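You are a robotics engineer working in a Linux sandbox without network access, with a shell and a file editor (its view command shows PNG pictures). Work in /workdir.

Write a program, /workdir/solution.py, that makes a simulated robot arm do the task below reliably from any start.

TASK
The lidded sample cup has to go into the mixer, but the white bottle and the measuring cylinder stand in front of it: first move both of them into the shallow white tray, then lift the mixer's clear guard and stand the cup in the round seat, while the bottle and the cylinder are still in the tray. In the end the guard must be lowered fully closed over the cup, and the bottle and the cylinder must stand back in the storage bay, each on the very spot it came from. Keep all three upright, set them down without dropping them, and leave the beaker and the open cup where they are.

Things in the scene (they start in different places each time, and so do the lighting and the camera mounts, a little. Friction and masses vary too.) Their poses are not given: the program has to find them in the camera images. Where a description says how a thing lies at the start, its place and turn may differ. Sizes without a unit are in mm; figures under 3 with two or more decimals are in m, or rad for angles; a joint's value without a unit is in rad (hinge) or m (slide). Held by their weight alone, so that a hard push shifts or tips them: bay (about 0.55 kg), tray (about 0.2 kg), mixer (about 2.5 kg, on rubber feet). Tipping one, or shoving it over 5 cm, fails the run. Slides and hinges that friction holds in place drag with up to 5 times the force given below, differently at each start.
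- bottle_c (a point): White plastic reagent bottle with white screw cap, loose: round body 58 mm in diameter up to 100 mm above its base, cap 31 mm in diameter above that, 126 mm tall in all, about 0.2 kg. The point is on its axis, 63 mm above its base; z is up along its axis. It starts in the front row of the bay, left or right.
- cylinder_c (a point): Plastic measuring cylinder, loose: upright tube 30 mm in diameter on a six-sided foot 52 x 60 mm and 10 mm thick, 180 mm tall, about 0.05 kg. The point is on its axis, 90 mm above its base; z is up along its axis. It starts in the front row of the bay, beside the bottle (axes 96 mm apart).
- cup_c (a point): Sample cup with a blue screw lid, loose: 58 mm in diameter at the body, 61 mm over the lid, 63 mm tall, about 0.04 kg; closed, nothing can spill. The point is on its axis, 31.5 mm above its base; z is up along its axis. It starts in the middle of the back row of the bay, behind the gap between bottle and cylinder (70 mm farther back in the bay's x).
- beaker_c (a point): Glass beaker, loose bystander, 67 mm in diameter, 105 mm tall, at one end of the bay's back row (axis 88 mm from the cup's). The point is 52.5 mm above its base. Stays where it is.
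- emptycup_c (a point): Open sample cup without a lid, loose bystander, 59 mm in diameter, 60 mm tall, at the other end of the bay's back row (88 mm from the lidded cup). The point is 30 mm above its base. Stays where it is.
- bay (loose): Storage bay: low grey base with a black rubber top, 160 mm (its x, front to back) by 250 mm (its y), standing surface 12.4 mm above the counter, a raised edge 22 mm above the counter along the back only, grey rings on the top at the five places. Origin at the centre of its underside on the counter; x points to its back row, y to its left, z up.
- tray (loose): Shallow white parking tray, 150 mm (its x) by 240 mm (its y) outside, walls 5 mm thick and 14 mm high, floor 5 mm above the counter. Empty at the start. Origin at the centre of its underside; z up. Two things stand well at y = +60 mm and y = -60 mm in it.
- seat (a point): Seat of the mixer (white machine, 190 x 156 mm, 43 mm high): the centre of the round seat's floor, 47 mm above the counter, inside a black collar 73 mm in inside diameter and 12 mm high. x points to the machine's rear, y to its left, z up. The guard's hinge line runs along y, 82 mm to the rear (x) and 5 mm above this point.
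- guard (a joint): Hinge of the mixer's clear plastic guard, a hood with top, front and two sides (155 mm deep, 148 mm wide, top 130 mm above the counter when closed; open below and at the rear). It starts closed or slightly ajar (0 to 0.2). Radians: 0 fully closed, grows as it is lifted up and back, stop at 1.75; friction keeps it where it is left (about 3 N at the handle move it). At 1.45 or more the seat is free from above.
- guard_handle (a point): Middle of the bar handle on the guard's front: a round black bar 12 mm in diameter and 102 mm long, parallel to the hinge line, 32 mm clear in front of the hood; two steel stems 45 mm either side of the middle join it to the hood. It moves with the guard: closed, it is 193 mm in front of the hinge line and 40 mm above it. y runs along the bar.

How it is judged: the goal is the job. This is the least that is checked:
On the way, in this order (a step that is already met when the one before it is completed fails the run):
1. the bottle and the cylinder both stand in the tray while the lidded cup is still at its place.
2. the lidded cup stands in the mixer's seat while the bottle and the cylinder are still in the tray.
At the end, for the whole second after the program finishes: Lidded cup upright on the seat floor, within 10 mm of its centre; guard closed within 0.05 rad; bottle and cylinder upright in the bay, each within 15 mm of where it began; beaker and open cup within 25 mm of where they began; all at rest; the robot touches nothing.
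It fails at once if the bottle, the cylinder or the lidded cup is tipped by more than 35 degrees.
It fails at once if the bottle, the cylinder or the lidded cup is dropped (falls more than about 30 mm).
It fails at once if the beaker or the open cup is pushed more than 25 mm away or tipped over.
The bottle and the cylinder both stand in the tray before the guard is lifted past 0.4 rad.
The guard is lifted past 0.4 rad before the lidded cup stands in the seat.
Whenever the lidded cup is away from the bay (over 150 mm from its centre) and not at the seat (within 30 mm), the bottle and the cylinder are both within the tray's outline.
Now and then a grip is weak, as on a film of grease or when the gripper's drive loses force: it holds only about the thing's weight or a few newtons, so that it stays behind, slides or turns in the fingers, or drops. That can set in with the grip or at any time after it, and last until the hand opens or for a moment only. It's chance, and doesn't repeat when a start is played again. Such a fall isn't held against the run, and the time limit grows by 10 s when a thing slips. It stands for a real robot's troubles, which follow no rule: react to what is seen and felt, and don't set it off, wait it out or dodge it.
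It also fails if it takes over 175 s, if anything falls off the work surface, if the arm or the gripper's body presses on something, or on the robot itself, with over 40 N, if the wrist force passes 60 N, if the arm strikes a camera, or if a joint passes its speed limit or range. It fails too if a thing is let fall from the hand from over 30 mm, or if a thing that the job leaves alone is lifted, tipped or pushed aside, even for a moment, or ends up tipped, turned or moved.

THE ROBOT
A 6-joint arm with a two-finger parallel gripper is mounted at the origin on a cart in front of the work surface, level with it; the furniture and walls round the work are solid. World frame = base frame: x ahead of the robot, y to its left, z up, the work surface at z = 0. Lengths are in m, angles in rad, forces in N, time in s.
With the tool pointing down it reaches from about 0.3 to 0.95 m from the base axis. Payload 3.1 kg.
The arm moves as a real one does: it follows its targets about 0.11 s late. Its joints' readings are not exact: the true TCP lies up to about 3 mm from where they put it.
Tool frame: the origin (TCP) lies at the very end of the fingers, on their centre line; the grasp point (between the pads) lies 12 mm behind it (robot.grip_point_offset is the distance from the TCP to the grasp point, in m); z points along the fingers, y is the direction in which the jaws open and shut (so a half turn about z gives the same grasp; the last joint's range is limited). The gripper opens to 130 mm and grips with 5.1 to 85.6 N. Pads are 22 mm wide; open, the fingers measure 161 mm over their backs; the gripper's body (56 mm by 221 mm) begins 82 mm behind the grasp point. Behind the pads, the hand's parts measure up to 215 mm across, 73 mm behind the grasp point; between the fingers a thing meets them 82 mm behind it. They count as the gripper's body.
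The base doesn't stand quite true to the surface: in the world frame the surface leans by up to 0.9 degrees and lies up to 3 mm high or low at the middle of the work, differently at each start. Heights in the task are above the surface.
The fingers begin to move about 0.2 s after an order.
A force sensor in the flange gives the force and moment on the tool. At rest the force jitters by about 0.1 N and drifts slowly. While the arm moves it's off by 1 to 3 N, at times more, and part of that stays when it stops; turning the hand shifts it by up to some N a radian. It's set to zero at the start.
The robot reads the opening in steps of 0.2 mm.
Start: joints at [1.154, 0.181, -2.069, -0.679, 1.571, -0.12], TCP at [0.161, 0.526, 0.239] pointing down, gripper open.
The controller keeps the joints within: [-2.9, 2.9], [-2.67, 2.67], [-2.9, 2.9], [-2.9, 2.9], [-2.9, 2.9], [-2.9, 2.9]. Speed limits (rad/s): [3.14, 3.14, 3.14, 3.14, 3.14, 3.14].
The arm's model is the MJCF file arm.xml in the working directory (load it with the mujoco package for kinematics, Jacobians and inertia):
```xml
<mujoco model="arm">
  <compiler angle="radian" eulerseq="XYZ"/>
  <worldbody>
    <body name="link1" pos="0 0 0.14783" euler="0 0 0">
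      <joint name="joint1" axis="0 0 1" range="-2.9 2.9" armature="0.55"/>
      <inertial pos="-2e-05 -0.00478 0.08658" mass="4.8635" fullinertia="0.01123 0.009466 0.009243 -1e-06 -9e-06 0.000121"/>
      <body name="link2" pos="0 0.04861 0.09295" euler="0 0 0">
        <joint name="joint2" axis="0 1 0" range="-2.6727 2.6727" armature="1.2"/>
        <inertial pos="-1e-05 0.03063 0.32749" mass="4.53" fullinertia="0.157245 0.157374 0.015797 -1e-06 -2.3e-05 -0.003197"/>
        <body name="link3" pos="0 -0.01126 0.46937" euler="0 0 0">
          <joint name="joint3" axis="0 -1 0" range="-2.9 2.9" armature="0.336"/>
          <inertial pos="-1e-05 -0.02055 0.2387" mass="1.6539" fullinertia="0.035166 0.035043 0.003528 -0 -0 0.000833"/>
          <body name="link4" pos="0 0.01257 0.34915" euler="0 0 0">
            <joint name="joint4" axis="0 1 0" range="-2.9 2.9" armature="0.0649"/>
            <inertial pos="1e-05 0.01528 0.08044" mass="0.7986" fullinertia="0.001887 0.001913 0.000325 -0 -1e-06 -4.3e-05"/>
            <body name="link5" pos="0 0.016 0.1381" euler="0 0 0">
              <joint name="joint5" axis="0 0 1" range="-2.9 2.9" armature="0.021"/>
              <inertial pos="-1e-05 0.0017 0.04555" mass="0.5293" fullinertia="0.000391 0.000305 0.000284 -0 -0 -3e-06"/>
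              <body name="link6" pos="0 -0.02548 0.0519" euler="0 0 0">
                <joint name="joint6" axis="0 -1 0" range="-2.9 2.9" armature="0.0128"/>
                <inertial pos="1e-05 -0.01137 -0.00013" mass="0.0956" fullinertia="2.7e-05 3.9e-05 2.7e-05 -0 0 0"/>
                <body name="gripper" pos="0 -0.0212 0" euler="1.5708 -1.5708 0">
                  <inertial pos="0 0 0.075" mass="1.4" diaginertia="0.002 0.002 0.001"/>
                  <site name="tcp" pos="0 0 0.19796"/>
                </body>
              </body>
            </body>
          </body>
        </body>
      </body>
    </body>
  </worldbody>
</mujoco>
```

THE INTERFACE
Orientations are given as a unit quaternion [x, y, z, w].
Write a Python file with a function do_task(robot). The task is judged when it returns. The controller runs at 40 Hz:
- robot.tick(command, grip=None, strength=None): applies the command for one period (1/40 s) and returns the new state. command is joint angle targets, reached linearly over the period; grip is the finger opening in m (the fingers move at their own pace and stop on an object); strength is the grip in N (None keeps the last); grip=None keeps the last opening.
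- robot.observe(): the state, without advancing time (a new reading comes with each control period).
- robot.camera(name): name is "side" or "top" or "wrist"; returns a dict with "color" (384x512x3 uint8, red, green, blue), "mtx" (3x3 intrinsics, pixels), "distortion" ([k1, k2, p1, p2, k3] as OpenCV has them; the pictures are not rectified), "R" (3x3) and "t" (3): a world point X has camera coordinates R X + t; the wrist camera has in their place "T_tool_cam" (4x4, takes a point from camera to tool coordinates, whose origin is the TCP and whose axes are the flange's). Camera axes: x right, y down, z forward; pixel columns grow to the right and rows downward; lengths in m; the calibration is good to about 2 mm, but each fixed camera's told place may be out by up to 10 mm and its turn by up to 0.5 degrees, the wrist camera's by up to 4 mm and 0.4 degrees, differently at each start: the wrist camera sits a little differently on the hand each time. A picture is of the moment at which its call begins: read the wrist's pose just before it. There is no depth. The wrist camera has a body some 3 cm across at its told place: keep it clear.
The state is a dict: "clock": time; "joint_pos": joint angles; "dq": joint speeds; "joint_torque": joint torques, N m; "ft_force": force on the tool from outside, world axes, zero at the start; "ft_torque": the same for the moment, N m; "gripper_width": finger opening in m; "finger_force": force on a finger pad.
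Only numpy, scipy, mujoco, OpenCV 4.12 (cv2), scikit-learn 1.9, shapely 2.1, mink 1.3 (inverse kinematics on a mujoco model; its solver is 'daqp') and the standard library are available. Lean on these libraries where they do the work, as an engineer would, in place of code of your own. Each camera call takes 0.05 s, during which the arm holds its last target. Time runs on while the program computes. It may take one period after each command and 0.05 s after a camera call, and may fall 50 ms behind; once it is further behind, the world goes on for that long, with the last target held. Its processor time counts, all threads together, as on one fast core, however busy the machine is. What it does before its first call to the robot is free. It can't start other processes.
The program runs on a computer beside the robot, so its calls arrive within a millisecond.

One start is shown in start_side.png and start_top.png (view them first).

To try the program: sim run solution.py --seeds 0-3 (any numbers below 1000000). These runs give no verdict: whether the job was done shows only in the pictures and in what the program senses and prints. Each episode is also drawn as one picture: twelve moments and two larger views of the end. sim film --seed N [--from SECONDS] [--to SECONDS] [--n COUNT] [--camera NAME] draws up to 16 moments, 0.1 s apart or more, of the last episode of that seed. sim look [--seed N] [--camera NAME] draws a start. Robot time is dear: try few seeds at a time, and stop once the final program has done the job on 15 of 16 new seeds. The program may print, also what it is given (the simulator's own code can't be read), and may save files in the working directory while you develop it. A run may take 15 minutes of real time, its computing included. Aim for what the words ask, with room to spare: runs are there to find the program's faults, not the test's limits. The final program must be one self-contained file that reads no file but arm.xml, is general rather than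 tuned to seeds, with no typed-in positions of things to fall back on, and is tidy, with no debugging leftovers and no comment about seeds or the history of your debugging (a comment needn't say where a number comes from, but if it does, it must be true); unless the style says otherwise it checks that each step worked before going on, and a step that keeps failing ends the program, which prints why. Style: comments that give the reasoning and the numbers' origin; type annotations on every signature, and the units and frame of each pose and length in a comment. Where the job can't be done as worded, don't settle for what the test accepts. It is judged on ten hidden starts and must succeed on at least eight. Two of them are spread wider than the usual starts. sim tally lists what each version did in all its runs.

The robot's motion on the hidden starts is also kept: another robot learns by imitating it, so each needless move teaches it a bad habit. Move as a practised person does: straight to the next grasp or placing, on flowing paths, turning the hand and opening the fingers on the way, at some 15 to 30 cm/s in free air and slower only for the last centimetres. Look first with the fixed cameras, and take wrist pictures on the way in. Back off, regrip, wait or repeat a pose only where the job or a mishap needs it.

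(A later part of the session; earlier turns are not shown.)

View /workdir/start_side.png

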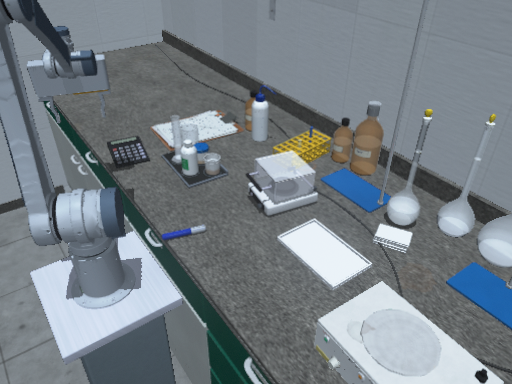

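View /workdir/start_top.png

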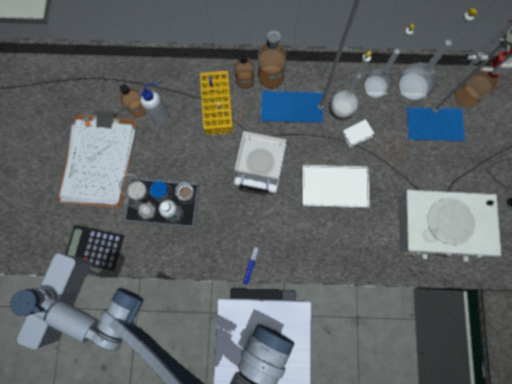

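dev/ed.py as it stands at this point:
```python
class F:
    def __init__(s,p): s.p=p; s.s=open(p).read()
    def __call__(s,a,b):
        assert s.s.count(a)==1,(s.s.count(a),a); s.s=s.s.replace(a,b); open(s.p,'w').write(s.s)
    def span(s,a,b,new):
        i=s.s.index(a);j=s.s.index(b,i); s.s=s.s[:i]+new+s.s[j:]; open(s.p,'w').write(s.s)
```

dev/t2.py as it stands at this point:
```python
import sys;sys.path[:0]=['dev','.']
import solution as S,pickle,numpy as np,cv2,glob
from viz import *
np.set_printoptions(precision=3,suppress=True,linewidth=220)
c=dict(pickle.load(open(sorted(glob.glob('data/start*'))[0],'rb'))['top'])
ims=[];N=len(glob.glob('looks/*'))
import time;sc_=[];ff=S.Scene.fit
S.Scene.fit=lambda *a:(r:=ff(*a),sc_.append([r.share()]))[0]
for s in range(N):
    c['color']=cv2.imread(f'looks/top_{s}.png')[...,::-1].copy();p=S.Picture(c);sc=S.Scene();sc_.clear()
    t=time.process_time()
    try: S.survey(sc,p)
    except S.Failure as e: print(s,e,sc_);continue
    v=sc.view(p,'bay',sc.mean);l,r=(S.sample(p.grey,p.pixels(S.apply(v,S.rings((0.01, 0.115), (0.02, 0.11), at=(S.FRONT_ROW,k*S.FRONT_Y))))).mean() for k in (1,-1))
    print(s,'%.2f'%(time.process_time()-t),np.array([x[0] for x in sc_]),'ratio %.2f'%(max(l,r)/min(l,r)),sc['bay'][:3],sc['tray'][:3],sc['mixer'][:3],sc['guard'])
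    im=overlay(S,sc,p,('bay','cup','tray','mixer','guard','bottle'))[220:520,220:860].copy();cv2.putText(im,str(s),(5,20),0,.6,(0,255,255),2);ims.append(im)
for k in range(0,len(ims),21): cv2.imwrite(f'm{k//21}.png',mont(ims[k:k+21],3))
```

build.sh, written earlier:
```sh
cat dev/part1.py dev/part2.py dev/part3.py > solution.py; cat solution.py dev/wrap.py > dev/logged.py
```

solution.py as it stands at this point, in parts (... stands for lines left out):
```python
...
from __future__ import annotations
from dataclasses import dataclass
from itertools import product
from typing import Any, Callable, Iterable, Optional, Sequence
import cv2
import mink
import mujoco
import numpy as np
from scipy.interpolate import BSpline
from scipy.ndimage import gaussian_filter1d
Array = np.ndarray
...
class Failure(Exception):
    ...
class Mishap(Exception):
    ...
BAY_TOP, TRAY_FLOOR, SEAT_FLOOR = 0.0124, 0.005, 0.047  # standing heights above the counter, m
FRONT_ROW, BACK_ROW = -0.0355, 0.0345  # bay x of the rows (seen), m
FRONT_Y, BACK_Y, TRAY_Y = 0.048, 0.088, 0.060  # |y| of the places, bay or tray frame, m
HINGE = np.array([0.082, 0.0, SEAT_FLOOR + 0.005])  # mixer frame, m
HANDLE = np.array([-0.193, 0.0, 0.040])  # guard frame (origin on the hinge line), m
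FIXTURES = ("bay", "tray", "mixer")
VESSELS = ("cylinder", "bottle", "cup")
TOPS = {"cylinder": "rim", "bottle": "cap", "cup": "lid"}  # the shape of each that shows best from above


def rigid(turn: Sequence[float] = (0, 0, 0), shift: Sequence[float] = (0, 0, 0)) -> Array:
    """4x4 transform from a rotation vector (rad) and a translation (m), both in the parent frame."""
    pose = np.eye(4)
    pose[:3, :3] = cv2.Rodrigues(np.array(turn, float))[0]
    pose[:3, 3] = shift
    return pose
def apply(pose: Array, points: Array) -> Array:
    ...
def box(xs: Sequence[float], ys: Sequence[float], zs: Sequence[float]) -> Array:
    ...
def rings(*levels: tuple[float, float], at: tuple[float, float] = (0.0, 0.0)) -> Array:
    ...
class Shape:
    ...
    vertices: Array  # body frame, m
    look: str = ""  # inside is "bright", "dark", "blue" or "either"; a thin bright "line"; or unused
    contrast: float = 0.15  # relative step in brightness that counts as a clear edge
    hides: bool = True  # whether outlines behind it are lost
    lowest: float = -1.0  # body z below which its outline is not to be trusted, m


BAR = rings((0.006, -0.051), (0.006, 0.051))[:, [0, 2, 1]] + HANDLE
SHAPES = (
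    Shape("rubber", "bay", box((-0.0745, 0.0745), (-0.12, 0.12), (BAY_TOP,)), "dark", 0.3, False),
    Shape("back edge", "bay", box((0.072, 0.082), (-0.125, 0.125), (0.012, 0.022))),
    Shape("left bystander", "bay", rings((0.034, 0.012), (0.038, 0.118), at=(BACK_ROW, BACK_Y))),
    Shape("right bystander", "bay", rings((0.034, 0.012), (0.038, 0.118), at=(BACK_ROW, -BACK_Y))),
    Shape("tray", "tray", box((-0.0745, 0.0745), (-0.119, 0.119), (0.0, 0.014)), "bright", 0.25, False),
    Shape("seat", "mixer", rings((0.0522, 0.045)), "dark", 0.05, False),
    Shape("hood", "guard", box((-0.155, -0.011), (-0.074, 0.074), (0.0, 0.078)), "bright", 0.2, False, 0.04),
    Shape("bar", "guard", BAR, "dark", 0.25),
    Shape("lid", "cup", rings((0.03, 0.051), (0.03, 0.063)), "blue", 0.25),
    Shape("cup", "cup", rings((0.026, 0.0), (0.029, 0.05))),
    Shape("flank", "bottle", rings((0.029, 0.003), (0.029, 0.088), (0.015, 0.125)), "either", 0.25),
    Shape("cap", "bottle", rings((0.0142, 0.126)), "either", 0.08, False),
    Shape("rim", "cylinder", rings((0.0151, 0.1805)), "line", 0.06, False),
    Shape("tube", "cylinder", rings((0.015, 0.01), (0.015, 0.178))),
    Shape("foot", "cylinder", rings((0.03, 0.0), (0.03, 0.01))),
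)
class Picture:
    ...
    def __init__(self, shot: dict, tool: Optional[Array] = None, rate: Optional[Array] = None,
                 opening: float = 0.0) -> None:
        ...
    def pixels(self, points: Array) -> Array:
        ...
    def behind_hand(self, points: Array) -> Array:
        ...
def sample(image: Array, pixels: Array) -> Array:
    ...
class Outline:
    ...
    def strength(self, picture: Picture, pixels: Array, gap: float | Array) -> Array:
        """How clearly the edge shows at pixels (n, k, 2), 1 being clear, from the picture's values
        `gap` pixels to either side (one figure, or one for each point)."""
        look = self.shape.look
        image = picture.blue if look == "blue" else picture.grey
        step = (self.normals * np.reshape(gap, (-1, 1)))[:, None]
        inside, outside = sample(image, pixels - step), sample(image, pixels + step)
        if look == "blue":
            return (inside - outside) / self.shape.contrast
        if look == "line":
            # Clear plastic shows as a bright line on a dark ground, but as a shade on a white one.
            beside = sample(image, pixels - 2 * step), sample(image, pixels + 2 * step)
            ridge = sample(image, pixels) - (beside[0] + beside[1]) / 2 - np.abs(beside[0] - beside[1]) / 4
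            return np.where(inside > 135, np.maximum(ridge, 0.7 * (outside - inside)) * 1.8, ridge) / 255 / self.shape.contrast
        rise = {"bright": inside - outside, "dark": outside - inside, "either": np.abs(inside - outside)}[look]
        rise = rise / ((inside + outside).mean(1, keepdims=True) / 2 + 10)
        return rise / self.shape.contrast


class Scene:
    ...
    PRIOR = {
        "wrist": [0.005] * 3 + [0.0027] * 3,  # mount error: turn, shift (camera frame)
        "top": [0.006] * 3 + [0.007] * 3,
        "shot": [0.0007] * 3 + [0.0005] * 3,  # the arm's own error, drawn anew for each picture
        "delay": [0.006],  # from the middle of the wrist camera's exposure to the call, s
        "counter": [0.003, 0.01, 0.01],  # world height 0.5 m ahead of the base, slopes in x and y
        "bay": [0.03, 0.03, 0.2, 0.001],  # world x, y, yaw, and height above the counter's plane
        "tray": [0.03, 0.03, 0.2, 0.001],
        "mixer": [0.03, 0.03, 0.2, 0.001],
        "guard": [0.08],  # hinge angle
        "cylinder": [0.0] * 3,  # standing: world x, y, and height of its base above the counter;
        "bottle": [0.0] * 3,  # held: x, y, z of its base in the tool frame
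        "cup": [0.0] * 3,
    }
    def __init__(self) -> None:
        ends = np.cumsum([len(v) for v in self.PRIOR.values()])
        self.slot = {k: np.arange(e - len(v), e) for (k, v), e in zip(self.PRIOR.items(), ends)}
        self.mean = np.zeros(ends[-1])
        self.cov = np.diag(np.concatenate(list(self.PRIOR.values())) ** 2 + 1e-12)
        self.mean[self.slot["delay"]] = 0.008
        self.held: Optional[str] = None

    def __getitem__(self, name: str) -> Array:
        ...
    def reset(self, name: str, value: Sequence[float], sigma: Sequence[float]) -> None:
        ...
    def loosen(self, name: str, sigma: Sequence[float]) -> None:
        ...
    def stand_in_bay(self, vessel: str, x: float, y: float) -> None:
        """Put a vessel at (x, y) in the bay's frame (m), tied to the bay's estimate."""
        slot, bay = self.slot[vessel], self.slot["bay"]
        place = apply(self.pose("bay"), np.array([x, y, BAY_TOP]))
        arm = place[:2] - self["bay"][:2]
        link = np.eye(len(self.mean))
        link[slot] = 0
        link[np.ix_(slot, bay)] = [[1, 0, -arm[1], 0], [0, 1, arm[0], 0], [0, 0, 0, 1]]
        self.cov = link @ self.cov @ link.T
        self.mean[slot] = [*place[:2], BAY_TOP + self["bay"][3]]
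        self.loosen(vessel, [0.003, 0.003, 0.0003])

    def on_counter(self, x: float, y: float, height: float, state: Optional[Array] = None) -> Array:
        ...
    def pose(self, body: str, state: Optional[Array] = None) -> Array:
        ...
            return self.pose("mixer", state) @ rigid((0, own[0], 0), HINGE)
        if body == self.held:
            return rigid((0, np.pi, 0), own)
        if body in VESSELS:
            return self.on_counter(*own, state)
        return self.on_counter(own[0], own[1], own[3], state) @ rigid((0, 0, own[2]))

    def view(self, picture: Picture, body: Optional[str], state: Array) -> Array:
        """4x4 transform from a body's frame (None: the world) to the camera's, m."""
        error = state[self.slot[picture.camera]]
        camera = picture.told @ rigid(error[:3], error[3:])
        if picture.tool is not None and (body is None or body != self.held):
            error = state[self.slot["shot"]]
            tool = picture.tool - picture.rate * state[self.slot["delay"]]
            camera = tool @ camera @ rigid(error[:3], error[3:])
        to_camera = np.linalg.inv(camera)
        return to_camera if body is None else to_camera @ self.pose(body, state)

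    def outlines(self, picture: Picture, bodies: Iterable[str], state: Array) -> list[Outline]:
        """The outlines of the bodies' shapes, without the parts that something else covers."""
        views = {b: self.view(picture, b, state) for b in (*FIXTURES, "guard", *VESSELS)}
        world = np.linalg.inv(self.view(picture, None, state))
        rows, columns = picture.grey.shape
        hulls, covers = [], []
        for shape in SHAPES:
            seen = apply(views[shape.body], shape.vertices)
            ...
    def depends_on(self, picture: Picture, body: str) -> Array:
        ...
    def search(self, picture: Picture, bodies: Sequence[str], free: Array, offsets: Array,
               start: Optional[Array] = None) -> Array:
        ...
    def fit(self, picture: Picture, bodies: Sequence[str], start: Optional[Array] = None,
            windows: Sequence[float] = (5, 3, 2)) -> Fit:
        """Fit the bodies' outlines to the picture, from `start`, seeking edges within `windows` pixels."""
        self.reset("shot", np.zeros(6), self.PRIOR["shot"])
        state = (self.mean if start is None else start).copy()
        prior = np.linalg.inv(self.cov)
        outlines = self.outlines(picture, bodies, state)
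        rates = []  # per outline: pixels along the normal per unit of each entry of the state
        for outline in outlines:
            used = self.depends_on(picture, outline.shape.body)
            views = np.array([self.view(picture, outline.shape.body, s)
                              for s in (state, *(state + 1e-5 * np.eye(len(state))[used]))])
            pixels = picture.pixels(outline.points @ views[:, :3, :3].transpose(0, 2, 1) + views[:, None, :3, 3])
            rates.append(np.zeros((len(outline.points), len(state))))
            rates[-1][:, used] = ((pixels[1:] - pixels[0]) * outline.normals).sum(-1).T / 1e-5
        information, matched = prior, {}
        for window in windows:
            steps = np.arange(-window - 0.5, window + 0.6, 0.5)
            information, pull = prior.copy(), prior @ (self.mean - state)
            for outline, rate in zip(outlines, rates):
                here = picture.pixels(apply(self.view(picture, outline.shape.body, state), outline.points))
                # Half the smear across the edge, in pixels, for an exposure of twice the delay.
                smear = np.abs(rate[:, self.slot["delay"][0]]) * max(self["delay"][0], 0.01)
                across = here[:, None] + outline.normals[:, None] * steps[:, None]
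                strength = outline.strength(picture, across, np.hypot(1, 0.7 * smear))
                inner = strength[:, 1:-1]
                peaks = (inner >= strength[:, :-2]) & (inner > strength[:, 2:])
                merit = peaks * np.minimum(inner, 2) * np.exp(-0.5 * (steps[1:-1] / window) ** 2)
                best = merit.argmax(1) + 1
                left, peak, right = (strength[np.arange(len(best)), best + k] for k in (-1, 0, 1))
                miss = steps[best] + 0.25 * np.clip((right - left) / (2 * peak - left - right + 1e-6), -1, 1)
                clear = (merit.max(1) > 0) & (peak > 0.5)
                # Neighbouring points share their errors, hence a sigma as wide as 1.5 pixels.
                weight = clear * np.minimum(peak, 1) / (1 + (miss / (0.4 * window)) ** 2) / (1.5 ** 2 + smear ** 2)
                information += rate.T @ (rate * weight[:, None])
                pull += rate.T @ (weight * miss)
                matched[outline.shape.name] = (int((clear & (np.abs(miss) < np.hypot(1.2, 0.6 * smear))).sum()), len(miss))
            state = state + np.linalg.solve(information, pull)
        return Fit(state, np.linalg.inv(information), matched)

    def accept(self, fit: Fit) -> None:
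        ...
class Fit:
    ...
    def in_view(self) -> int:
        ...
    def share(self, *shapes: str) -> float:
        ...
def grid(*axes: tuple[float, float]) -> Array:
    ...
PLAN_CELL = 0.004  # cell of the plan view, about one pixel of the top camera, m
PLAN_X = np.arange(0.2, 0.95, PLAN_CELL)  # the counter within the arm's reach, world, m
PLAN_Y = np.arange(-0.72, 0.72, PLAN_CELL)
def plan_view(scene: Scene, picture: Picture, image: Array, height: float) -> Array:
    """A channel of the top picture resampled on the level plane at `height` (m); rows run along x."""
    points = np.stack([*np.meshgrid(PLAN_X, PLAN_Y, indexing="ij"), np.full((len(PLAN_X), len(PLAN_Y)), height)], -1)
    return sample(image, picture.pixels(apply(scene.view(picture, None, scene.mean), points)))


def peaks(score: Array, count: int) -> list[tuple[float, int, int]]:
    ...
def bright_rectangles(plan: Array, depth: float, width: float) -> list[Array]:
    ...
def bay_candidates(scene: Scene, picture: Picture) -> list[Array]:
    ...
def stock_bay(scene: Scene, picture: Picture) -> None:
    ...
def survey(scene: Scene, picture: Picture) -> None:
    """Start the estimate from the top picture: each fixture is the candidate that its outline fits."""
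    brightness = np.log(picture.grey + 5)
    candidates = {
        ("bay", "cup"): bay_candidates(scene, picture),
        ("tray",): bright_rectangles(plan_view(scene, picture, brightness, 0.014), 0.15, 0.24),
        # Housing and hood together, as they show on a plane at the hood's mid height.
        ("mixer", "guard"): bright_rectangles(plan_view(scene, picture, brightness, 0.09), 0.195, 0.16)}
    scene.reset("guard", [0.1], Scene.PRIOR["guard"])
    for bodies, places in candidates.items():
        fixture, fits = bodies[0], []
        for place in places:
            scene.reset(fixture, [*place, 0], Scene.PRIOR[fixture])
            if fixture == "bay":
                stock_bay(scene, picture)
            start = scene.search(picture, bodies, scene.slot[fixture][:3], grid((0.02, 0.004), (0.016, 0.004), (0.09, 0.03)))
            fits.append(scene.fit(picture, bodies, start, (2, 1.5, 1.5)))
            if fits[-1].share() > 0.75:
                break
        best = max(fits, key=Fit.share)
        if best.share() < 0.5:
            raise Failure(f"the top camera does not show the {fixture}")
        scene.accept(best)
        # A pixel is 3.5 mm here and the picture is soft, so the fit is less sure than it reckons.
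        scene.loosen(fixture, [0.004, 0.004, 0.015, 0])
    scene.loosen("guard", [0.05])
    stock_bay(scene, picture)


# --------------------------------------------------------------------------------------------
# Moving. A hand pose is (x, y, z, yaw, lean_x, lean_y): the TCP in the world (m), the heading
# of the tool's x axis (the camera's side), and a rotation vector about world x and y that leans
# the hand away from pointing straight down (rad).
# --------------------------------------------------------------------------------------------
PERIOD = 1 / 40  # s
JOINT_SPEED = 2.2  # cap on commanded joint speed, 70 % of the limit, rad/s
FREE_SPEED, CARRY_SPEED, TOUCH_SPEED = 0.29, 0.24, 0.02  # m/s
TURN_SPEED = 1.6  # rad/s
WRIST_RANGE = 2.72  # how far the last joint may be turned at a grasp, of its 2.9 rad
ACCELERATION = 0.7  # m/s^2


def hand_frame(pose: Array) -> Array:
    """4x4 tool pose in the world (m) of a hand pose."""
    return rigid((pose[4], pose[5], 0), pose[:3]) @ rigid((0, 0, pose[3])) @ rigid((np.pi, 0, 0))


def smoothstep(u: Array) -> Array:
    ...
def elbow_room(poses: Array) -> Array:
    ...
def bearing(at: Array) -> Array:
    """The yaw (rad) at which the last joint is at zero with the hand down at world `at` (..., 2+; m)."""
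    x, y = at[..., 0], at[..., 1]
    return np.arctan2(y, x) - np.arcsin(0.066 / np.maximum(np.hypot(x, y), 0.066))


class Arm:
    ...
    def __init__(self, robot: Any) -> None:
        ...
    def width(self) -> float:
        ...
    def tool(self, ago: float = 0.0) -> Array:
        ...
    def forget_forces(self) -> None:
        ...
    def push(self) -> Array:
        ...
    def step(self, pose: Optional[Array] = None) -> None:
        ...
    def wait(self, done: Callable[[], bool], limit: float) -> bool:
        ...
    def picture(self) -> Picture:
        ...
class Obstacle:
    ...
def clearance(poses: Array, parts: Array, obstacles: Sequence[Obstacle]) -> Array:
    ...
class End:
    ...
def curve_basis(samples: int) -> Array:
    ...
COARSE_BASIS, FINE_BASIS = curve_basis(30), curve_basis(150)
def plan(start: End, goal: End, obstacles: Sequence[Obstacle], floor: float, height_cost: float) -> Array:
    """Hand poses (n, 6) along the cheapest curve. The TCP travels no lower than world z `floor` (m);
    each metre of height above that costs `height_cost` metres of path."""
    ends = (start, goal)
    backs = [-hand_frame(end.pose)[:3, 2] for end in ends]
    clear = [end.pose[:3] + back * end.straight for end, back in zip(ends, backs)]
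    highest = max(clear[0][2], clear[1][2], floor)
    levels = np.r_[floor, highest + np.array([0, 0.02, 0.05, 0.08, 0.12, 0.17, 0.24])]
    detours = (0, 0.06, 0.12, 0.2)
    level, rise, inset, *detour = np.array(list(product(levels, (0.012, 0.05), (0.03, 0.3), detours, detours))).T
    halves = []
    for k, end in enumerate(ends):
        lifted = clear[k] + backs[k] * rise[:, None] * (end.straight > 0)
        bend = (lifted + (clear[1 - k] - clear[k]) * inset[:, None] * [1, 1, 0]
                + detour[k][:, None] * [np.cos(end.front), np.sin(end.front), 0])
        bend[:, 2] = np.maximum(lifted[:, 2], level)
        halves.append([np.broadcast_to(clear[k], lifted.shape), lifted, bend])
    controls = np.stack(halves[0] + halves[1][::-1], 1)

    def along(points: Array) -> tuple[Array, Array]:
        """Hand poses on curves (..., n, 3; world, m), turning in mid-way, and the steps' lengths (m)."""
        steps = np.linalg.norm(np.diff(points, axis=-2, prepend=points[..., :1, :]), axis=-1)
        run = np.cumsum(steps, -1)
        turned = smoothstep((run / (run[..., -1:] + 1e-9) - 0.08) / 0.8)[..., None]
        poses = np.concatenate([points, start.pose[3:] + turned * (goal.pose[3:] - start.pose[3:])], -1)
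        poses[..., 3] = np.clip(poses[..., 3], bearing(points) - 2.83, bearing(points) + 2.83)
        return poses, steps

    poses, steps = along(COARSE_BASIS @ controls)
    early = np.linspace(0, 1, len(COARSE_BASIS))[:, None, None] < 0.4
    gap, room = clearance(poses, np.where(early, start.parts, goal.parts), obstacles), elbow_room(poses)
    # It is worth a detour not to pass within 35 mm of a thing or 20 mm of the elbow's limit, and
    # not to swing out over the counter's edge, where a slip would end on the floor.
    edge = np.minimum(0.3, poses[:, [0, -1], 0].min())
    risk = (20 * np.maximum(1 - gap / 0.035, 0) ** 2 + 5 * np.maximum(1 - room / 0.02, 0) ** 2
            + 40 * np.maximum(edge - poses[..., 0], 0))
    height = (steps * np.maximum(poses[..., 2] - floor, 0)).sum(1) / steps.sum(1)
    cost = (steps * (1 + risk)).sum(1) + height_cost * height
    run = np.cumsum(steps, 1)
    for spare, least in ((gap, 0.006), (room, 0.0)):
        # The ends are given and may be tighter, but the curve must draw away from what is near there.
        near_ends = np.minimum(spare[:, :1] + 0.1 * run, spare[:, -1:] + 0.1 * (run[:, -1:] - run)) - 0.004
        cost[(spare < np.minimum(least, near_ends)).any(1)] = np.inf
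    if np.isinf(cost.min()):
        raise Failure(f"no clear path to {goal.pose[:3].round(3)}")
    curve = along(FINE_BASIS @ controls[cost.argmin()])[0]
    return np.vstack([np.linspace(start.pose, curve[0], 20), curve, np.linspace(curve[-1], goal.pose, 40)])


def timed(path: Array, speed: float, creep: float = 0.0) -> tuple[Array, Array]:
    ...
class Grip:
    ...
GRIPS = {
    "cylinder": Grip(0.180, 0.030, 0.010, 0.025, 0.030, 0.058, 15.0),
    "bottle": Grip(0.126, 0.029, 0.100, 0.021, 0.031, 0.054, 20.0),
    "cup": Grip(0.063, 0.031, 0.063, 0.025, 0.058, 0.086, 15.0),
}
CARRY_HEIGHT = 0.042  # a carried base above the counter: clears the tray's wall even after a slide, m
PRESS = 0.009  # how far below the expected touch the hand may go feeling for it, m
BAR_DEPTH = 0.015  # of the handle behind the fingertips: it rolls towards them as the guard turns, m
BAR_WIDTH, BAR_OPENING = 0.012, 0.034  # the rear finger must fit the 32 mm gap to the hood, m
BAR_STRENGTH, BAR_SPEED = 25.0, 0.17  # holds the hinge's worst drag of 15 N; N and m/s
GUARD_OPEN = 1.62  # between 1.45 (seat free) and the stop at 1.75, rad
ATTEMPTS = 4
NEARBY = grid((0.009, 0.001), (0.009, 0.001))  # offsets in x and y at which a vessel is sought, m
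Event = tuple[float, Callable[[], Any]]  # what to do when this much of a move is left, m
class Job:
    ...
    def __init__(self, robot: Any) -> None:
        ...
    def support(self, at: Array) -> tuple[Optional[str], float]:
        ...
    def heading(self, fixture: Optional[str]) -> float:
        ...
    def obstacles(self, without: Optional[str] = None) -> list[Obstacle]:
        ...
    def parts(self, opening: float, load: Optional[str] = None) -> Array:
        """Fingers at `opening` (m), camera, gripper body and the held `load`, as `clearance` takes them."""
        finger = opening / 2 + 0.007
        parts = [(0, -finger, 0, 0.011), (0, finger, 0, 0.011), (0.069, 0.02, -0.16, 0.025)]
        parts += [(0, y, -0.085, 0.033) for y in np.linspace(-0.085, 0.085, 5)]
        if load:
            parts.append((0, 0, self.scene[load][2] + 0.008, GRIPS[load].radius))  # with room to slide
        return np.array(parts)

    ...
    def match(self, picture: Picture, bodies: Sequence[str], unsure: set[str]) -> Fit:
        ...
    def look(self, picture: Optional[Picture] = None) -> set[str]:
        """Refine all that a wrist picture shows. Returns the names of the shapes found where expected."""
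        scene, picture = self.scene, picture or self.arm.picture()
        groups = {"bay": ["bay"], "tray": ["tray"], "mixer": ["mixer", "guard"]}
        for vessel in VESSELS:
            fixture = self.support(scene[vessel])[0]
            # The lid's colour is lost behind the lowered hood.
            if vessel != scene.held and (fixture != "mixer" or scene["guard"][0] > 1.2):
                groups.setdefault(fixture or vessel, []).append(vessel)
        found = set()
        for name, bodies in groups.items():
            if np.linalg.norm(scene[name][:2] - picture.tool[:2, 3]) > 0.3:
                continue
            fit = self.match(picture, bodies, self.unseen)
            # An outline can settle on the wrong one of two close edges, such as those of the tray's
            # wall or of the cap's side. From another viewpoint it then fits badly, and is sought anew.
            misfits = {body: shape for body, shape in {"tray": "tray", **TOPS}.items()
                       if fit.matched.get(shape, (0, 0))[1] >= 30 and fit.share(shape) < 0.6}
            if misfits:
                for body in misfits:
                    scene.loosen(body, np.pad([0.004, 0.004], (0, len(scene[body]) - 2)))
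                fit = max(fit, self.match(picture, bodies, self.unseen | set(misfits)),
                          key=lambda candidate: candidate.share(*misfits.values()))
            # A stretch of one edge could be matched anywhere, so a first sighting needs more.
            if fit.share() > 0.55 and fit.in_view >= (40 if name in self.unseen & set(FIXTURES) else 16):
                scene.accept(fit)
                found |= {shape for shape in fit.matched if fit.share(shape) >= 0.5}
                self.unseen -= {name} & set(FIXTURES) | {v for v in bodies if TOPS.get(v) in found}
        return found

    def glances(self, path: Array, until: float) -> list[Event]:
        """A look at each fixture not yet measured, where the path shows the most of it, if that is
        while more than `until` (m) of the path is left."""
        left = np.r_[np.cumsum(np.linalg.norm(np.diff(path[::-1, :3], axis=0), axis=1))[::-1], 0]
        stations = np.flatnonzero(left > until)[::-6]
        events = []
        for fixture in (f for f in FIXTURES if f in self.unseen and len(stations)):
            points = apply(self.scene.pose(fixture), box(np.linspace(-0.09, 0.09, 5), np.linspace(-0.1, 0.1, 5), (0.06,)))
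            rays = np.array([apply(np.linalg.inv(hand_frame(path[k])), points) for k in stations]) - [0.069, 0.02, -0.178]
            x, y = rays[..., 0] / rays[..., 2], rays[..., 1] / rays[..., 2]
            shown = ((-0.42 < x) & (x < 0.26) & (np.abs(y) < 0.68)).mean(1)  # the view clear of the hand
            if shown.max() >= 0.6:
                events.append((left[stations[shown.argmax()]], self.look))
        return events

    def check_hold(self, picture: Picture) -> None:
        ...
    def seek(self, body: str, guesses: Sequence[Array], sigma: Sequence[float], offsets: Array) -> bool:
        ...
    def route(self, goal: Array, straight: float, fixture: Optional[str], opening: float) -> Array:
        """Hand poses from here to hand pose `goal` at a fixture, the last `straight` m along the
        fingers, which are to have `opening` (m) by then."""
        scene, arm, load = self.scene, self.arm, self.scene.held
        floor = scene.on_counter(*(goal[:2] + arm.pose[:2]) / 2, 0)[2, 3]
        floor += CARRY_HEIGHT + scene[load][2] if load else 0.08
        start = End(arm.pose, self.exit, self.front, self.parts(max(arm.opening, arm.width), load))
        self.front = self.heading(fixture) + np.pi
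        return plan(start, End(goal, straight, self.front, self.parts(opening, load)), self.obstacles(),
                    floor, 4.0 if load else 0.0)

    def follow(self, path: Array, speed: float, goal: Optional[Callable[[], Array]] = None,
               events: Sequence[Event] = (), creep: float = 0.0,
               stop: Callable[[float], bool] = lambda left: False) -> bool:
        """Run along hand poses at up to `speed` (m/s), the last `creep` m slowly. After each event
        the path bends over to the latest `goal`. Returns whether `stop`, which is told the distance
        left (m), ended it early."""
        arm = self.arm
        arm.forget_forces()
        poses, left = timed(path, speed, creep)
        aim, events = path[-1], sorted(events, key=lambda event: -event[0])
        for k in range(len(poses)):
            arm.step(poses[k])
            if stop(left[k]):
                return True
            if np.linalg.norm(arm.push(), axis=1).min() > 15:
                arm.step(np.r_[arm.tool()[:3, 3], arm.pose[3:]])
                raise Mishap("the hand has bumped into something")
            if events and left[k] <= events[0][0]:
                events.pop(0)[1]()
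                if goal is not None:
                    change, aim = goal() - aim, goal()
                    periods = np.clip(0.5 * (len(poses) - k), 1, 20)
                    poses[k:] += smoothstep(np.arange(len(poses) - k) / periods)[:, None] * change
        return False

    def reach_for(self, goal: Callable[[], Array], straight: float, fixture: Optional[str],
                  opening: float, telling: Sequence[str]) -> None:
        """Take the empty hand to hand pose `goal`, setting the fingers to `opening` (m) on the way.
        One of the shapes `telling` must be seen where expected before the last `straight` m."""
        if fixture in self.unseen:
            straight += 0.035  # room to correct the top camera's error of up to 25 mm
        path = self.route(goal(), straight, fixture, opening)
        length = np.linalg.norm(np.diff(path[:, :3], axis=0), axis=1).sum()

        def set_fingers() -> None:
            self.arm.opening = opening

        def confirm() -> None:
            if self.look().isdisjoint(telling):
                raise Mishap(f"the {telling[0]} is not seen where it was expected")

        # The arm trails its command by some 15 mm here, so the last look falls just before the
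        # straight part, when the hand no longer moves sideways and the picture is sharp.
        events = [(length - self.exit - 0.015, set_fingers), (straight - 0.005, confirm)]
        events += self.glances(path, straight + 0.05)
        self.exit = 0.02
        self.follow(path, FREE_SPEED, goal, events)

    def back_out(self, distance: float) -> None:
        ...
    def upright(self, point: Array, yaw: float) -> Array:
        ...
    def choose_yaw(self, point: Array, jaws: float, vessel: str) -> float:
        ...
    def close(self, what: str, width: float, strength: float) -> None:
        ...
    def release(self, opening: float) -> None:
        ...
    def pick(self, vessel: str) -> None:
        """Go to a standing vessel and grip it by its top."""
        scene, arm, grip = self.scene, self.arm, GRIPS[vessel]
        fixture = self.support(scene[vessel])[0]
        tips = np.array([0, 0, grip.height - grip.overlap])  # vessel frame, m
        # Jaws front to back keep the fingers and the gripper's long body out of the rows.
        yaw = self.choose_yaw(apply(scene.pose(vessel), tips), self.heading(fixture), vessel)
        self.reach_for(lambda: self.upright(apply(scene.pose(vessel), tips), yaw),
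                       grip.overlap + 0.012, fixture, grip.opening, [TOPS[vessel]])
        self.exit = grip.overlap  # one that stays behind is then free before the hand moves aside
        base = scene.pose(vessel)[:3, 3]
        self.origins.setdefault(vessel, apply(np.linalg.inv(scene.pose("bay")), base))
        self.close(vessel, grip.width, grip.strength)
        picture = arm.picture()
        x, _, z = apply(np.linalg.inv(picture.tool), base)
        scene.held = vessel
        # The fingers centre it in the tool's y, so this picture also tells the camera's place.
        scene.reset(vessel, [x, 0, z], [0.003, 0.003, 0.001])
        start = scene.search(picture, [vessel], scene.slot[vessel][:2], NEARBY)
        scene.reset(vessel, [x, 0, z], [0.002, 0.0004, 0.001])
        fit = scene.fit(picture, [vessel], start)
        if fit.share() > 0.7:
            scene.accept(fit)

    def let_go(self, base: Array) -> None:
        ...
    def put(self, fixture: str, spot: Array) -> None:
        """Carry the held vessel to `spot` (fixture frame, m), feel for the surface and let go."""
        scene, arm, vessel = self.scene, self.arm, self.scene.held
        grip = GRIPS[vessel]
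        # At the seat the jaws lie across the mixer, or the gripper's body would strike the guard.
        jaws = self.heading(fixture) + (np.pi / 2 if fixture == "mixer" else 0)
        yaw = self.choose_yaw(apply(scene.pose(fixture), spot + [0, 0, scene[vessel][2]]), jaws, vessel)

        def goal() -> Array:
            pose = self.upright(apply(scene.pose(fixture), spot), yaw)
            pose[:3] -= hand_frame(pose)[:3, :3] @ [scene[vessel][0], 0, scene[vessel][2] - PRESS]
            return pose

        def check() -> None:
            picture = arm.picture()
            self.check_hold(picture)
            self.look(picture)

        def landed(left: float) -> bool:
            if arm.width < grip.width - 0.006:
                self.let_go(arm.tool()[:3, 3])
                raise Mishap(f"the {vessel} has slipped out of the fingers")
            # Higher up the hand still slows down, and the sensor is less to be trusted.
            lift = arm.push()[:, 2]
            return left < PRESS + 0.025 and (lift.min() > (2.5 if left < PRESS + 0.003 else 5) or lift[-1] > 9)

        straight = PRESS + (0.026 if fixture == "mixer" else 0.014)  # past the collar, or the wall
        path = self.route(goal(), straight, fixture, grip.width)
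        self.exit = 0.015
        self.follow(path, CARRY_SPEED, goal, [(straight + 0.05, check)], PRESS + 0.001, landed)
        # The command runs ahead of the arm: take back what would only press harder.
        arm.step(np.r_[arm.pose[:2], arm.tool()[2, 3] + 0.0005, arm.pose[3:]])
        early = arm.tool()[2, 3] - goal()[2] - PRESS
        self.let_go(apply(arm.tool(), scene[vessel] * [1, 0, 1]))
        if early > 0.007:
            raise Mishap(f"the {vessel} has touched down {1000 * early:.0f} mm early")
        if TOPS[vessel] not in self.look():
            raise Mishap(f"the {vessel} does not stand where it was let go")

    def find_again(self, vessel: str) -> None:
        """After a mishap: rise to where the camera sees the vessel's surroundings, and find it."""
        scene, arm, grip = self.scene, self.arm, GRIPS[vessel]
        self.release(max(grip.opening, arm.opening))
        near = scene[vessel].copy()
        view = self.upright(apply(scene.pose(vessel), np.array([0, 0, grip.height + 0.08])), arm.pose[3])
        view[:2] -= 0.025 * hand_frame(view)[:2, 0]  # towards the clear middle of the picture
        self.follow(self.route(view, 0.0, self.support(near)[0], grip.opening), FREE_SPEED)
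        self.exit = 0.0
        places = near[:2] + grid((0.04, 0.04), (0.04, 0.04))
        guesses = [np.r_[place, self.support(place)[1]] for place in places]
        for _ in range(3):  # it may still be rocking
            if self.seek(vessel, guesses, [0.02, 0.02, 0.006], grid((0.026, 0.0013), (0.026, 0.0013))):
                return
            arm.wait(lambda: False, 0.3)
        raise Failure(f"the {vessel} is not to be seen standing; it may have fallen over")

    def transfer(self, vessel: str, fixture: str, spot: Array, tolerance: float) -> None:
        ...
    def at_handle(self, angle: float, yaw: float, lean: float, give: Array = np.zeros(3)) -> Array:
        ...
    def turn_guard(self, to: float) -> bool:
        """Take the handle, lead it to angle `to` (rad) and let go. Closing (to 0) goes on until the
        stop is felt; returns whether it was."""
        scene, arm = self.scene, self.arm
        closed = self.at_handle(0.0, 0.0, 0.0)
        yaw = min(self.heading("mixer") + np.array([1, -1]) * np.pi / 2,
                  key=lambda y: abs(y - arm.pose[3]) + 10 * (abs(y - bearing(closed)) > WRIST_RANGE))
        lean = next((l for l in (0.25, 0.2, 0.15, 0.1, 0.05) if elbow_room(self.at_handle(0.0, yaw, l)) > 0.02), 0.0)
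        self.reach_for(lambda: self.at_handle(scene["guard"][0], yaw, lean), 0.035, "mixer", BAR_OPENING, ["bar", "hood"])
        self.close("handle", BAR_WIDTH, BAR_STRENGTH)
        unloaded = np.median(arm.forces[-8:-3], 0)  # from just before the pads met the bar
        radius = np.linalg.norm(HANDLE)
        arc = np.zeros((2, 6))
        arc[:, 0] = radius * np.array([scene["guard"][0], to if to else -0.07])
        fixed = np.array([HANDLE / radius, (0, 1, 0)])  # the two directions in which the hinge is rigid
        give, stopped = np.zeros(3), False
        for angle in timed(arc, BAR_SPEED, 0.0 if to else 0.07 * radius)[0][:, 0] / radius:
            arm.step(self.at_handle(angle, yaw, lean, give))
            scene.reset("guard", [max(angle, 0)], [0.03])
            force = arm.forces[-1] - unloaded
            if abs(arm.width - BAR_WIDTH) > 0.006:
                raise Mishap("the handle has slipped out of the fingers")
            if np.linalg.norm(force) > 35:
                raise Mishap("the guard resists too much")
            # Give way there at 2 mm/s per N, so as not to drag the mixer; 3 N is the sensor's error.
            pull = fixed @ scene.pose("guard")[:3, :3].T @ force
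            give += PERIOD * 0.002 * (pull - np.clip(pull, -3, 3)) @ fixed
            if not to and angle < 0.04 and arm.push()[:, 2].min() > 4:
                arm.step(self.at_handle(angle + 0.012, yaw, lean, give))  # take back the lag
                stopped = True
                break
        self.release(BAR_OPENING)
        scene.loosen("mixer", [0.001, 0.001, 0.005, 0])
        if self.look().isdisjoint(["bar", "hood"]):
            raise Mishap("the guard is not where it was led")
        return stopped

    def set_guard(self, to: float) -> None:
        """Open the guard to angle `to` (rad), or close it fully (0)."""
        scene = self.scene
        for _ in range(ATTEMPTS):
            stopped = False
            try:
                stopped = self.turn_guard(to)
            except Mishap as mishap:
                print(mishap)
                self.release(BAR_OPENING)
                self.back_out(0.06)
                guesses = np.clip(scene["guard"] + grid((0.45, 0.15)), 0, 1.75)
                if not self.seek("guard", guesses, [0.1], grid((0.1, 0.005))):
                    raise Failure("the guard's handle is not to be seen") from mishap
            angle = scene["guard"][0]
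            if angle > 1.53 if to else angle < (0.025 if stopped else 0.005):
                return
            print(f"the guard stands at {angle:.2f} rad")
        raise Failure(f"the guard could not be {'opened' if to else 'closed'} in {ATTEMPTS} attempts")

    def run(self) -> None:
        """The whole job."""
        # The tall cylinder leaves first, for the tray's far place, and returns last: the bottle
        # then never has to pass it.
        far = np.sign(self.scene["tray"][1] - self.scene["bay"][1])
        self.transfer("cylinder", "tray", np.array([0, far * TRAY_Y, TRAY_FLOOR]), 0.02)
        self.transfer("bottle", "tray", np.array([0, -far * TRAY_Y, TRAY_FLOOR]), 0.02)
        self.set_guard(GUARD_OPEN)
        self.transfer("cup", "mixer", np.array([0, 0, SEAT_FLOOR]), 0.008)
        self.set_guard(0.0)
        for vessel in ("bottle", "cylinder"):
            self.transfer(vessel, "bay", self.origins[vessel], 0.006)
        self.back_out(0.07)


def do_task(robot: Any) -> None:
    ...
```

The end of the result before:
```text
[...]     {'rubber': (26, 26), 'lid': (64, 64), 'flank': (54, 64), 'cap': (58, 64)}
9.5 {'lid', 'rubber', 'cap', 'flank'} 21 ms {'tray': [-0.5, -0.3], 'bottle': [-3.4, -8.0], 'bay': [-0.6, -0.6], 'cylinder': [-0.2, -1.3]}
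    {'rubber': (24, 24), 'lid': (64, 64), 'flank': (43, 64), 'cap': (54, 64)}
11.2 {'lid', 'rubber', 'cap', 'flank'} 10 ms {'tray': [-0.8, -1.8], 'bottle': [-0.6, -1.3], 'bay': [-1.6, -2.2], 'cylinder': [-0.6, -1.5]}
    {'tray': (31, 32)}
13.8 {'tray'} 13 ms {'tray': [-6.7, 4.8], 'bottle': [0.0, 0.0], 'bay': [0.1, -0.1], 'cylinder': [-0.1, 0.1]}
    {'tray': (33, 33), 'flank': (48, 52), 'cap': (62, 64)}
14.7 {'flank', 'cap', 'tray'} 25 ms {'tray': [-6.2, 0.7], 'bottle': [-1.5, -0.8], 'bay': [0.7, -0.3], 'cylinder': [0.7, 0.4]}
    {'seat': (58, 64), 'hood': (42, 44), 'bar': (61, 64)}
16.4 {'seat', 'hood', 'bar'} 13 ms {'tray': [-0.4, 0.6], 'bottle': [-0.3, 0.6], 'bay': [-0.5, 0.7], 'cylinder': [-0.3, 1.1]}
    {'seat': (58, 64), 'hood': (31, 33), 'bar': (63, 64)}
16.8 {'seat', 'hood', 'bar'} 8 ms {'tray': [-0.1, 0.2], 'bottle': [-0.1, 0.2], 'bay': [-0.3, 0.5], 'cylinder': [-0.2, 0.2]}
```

```bash
cd /workdir && python - <<'E'
import sys; sys.path.insert(0,'dev'); from ed import F
r=F('dev/part1.py')
r('''TOPS = {"cylinder": "rim", "bottle": "cap", "cup": "lid"}  # the shape of each that shows best from above
''','''TOPS = {"cylinder": "rim", "bottle": "cap", "cup": "lid"}  # the shape of each that shows best from above
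CAMERA = np.array([0.069, 0.02, -0.178])  # the wrist camera's place as its pictures tell it, tool frame, m
''')
r('''BAR = rings((0.006, -0.051), (0.006, 0.051))[:, [0, 2, 1]] + HANDLE
''','''BAR = rings((0.006, -0.051), (0.006, 0.051))[:, [0, 2, 1]] + HANDLE  # guard frame, m
# The task's sizes, adjusted to where each edge is seen (bevels and tapers move it by a millimetre or
# so). The rubber top, the seat's dark disc, the lid's and the hood's lower edges and the hood's rear
# are not described and were seen. Either bystander is given the beaker's size. Body frames, m.
''')
r('''            return np.where(inside > 135, np.maximum(ridge, 0.7 * (outside - inside)) * 1.8, ridge) / 255 / self.shape.contrast
''','''            on_white = 1.8 * np.maximum(ridge, 0.7 * (outside - inside))
            return np.where(inside > 135, on_white, ridge) / 255 / self.shape.contrast
''')
r('''                matched[outline.shape.name] = (int((clear & (np.abs(miss) < np.hypot(1.2, 0.6 * smear))).sum()), len(miss))
''','''                on_edge = clear & (np.abs(miss) < np.hypot(1.2, 0.6 * smear))
                matched[outline.shape.name] = (int(on_edge.sum()), len(miss))
''')
r('''            start = scene.search(picture, bodies, scene.slot[fixture][:3], grid((0.02, 0.004), (0.016, 0.004), (0.09, 0.03)))
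            fits.append(scene.fit(picture, bodies, start, (2, 1.5, 1.5)))
''','''            offsets = grid((0.02, 0.004), (0.016, 0.004), (0.09, 0.03))  # world x, y (m) and yaw (rad)
            start = scene.search(picture, bodies, scene.slot[fixture][:3], offsets)
            fits.append(scene.fit(picture, bodies, start, (2, 1.5, 1.5)))
''')
r('''    points = np.stack([*np.meshgrid(PLAN_X, PLAN_Y, indexing="ij"), np.full((len(PLAN_X), len(PLAN_Y)), height)], -1)
''','''    points = np.stack(np.meshgrid(PLAN_X, PLAN_Y, height, indexing="ij"), -1)[:, :, 0]
''')
r('''        self.mean[self.slot["delay"]] = 0.008
''','''        self.mean[self.slot["delay"]] = 0.008  # half an exposure, as pictures on the move show it, s
''')
r('''        self.loosen(vessel, [0.003, 0.003, 0.0003])
''','''        self.loosen(vessel, [0.003, 0.003, 0.0003])  # it need not stand centred on its ring, m
''')
r('''    state: Array
    cov: Array
''','''    state: Array  # laid out as Scene.PRIOR
    cov: Array
''')
r=F('dev/part2.py')
r('''FREE_SPEED, CARRY_SPEED, TOUCH_SPEED = 0.29, 0.24, 0.02  # m/s
TURN_SPEED = 1.6  # rad/s
''','''FREE_SPEED, CARRY_SPEED = 0.29, 0.24  # within the 15 to 30 cm/s asked for, m/s
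TOUCH_SPEED = 0.02  # with the arm's lag of 0.11 s the command is only 2 mm ahead at the touch, m/s
TURN_SPEED = 1.6  # of the hand; leaves room under JOINT_SPEED for the base's turning, rad/s
''')
r('''ACCELERATION = 0.7  # m/s^2
''','''ACCELERATION = 0.7  # loads a grip by only 7 % of the weight it holds, m/s^2
''')
r('''    """The yaw (rad) at which the last joint is at zero with the hand down at world `at` (..., 2+; m)."""
''','''    """The yaw (rad) at which the last joint is at zero with the hand down at world `at` (..., 2+; m).
    The links' sideways offsets in arm.xml add up to 0.066 m."""
''')
r('''    levels = np.r_[floor, highest + np.array([0, 0.02, 0.05, 0.08, 0.12, 0.17, 0.24])]
''','''    # The curves differ in their travelling level (world z, m), in how far they run on along the fingers
    # (m), in how soon they level out (share of the way), and in their detour to the front at each end (m).
    levels = np.r_[floor, highest + np.array([0, 0.02, 0.05, 0.08, 0.12, 0.17, 0.24])]
''')
r=F('dev/part3.py')
r('''        parts = [(0, -finger, 0, 0.011), (0, finger, 0, 0.011), (0.069, 0.02, -0.16, 0.025)]
''','''        # The task's sizes of pads, camera and body, rounded up to posts; tool frame, m.
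        parts = [(0, -finger, 0, 0.011), (0, finger, 0, 0.011), (*CAMERA[:2], CAMERA[2] + 0.018, 0.025)]
''')
r('''            points = apply(self.scene.pose(fixture), box(np.linspace(-0.09, 0.09, 5), np.linspace(-0.1, 0.1, 5), (0.06,)))
            rays = np.array([apply(np.linalg.inv(hand_frame(path[k])), points) for k in stations]) - [0.069, 0.02, -0.178]
''','''            points = apply(self.scene.pose(fixture), extent)
            rays = np.array([apply(np.linalg.inv(hand_frame(path[k])), points) for k in stations]) - CAMERA
''')
r('''        events = []
        for fixture in (f''','''        extent = box(np.linspace(-0.09, 0.09, 5), np.linspace(-0.1, 0.1, 5), (0.06,))  # fixture frame, m
        events = []
        for fixture in (f''')
r('''(np.abs(y) < 0.68)).mean(1)  # the view clear of the hand''','''(np.abs(y) < 0.68)).mean(1)  # clear of the hand (seen)''')
r('''        floor += CARRY_HEIGHT + scene[load][2] if load else 0.08
''','''        floor += CARRY_HEIGHT + scene[load][2] if load else 0.08  # lowest world z of the TCP on the way, m
''')
r('''            if np.linalg.norm(arm.push(), axis=1).min() > 15:
''','''            if np.linalg.norm(arm.push(), axis=1).min() > 15:  # far above the sensor's error, N
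''')
r('''        self.exit = 0.02
        self.follow(path, FREE''','''        self.exit = 0.02  # enough to bring the fingertips clear of what they will be round, m
        self.follow(path, FREE''')
r('''        self.reach_for(lambda: self.at_handle(scene["guard"][0], yaw, lean), 0.035, "mixer", BAR_OPENING, ["bar", "hood"])
''','''        self.reach_for(lambda: self.at_handle(scene["guard"][0], yaw, lean), 0.035, "mixer", BAR_OPENING,
                       ["bar", "hood"])
''')
r('''        lean = next((l for l in (0.25, 0.2, 0.15, 0.1, 0.05) if elbow_room(self.at_handle(0.0, yaw, l)) > 0.02), 0.0)
''','''        # Leaning keeps the gripper's body off the hood, but near the base the elbow may not allow it.
        lean = next((tilt for tilt in (0.25, 0.2, 0.15, 0.1, 0.05)
                     if elbow_room(self.at_handle(0.0, yaw, tilt)) > 0.02), 0.0)
''')
r('''        arc = np.zeros((2, 6))
''','''        arc = np.zeros((2, 6))  # the handle's way unrolled into a line (m); closing aims past the stop
''')
r('''        give, stopped = np.zeros(3), False
''','''        give, stopped = np.zeros(3), False  # guard frame, m
''')
r('''            if np.linalg.norm(force) > 35:
''','''            if np.linalg.norm(force) > 35:  # over twice the worst drag, and well short of the wrist's 60 N
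''')
r('''            angle = scene["guard"][0]
            if angle > 1.53''','''            angle = scene["guard"][0]  # must be well inside the task's 1.45 and 0.05 rad
            if angle > 1.53''')
r('''        far = np.sign(self.scene["tray"][1] - self.scene["bay"][1])
''','''        # Tolerances: 20 mm keeps a vessel off the tray's wall, 8 mm means inside the collar, and 6 mm
        # is well under the 15 mm allowed on the return.
        far = np.sign(self.scene["tray"][1] - self.scene["bay"][1])
''')
r('''        self.back_out(0.07)
''','''        self.back_out(0.07)  # leaves the fingertips 45 mm above the cylinder
''')
r('''        near = scene[vessel].copy()
''','''        near = scene[vessel].copy()  # world x, y and height above the counter, m
''')
r('''        places = near[:2] + grid((0.04, 0.04), (0.04, 0.04))
''','''        places = near[:2] + grid((0.04, 0.04), (0.04, 0.04))  # it was moving when it fell; world, m
''')
r('''        base = scene.pose(vessel)[:3, 3]
''','''        base = scene.pose(vessel)[:3, 3]  # world, m
''')
r('''        early = arm.tool()[2, 3] - goal()[2] - PRESS
''','''        early = arm.tool()[2, 3] - goal()[2] - PRESS  # above the expected touch, m
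''')
r('''        def goal() -> Array:
            pose''','''        def goal() -> Array:
            """Hand pose that would put the vessel's base PRESS below the spot."""
            pose''')
r('''        def check() -> None:
''','''        def check() -> None:
            """One picture on the way in shows both the hold and the place."""
''')
r('''        def landed(left: float) -> bool:
''','''        def landed(left: float) -> bool:
            """Whether the surface pushes back (N), with `left` (m) of the move to go."""
''')
r('''        straight = PRESS + (0.026 if fixture == "mixer" else 0.014)  # past the collar, or the wall
''','''        straight = PRESS + (0.026 if fixture == "mixer" else 0.014)  # past the collar, or the wall, m
''')
r('''            if np.linalg.norm(scene[name][:2] - picture.tool[:2, 3]) > 0.3:
''','''            if np.linalg.norm(scene[name][:2] - picture.tool[:2, 3]) > 0.3:  # out of the picture, m
''')
E
sh dev/build.sh; awk 'length>120{print FILENAME": "FNR": "length}' solution.py
python - <<'E'
import ast,re
src=open('/workdir/solution.py').read(); t=ast.parse(src)
for n in ast.walk(t):
    if isinstance(n,ast.FunctionDef):
        if n.returns is None or any(a.annotation is None and a.arg!='self' for a in n.args.args): print('annot',n.name)
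names=set()
for n in ast.walk(t):
    if isinstance(n,(ast.FunctionDef,ast.ClassDef)): names.add(n.name)
    if isinstance(n,ast.Name) and isinstance(n.ctx,ast.Store): names.add(n.id)
    if isinstance(n,ast.Attribute) and isinstance(n.ctx,ast.Store): names.add(n.attr)
    if isinstance(n,ast.alias): names.add(n.name)
print([n for n in names if len(re.findall(r'\b'+re.escape(n)+r'\b',src))<2])
print([l for l in src.splitlines() if re.search('seed|debug',l)])
E
python dev/t2.py | tail -3; python - <<'E'
import pickle,glob,numpy as np
for f in glob.glob('/workdir/data/run_*.pkl'):
    R=pickle.load(open(f,'rb')); print(np.array(R['shots'][1][2]['T_tool_cam'])[:3,3].round(4), R['fits'][-1]['state'][18].round(4))
E
```

```text
['__getitem__', 'annotations', 'numpy', 'do_task']
[]
77 0.08 [0.837 1.    0.844] ratio 1.56 [ 0.556  0.049 -0.348] [ 0.418  0.272 -0.17 ] [ 0.429 -0.299  0.038] [0.142]
78 0.08 [1.    1.    0.764] ratio 2.01 [0.507 0.34  0.319] [ 0.52  -0.18  -0.084] [ 0.631  0.055 -0.112] [0.116]
79 0.08 [0.963 1.    0.769] ratio 1.67 [ 0.493  0.413 -0.351] [ 0.606  0.091 -0.086] [ 0.409 -0.295  0.015] [0.175]
[ 0.0692  0.02   -0.1779] 0.0022
[ 0.0692  0.02   -0.1779] 0.0103
[ 0.0692  0.02   -0.1779] 0.0012
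[ 0.0692  0.02   -0.1779] 0.0038
```

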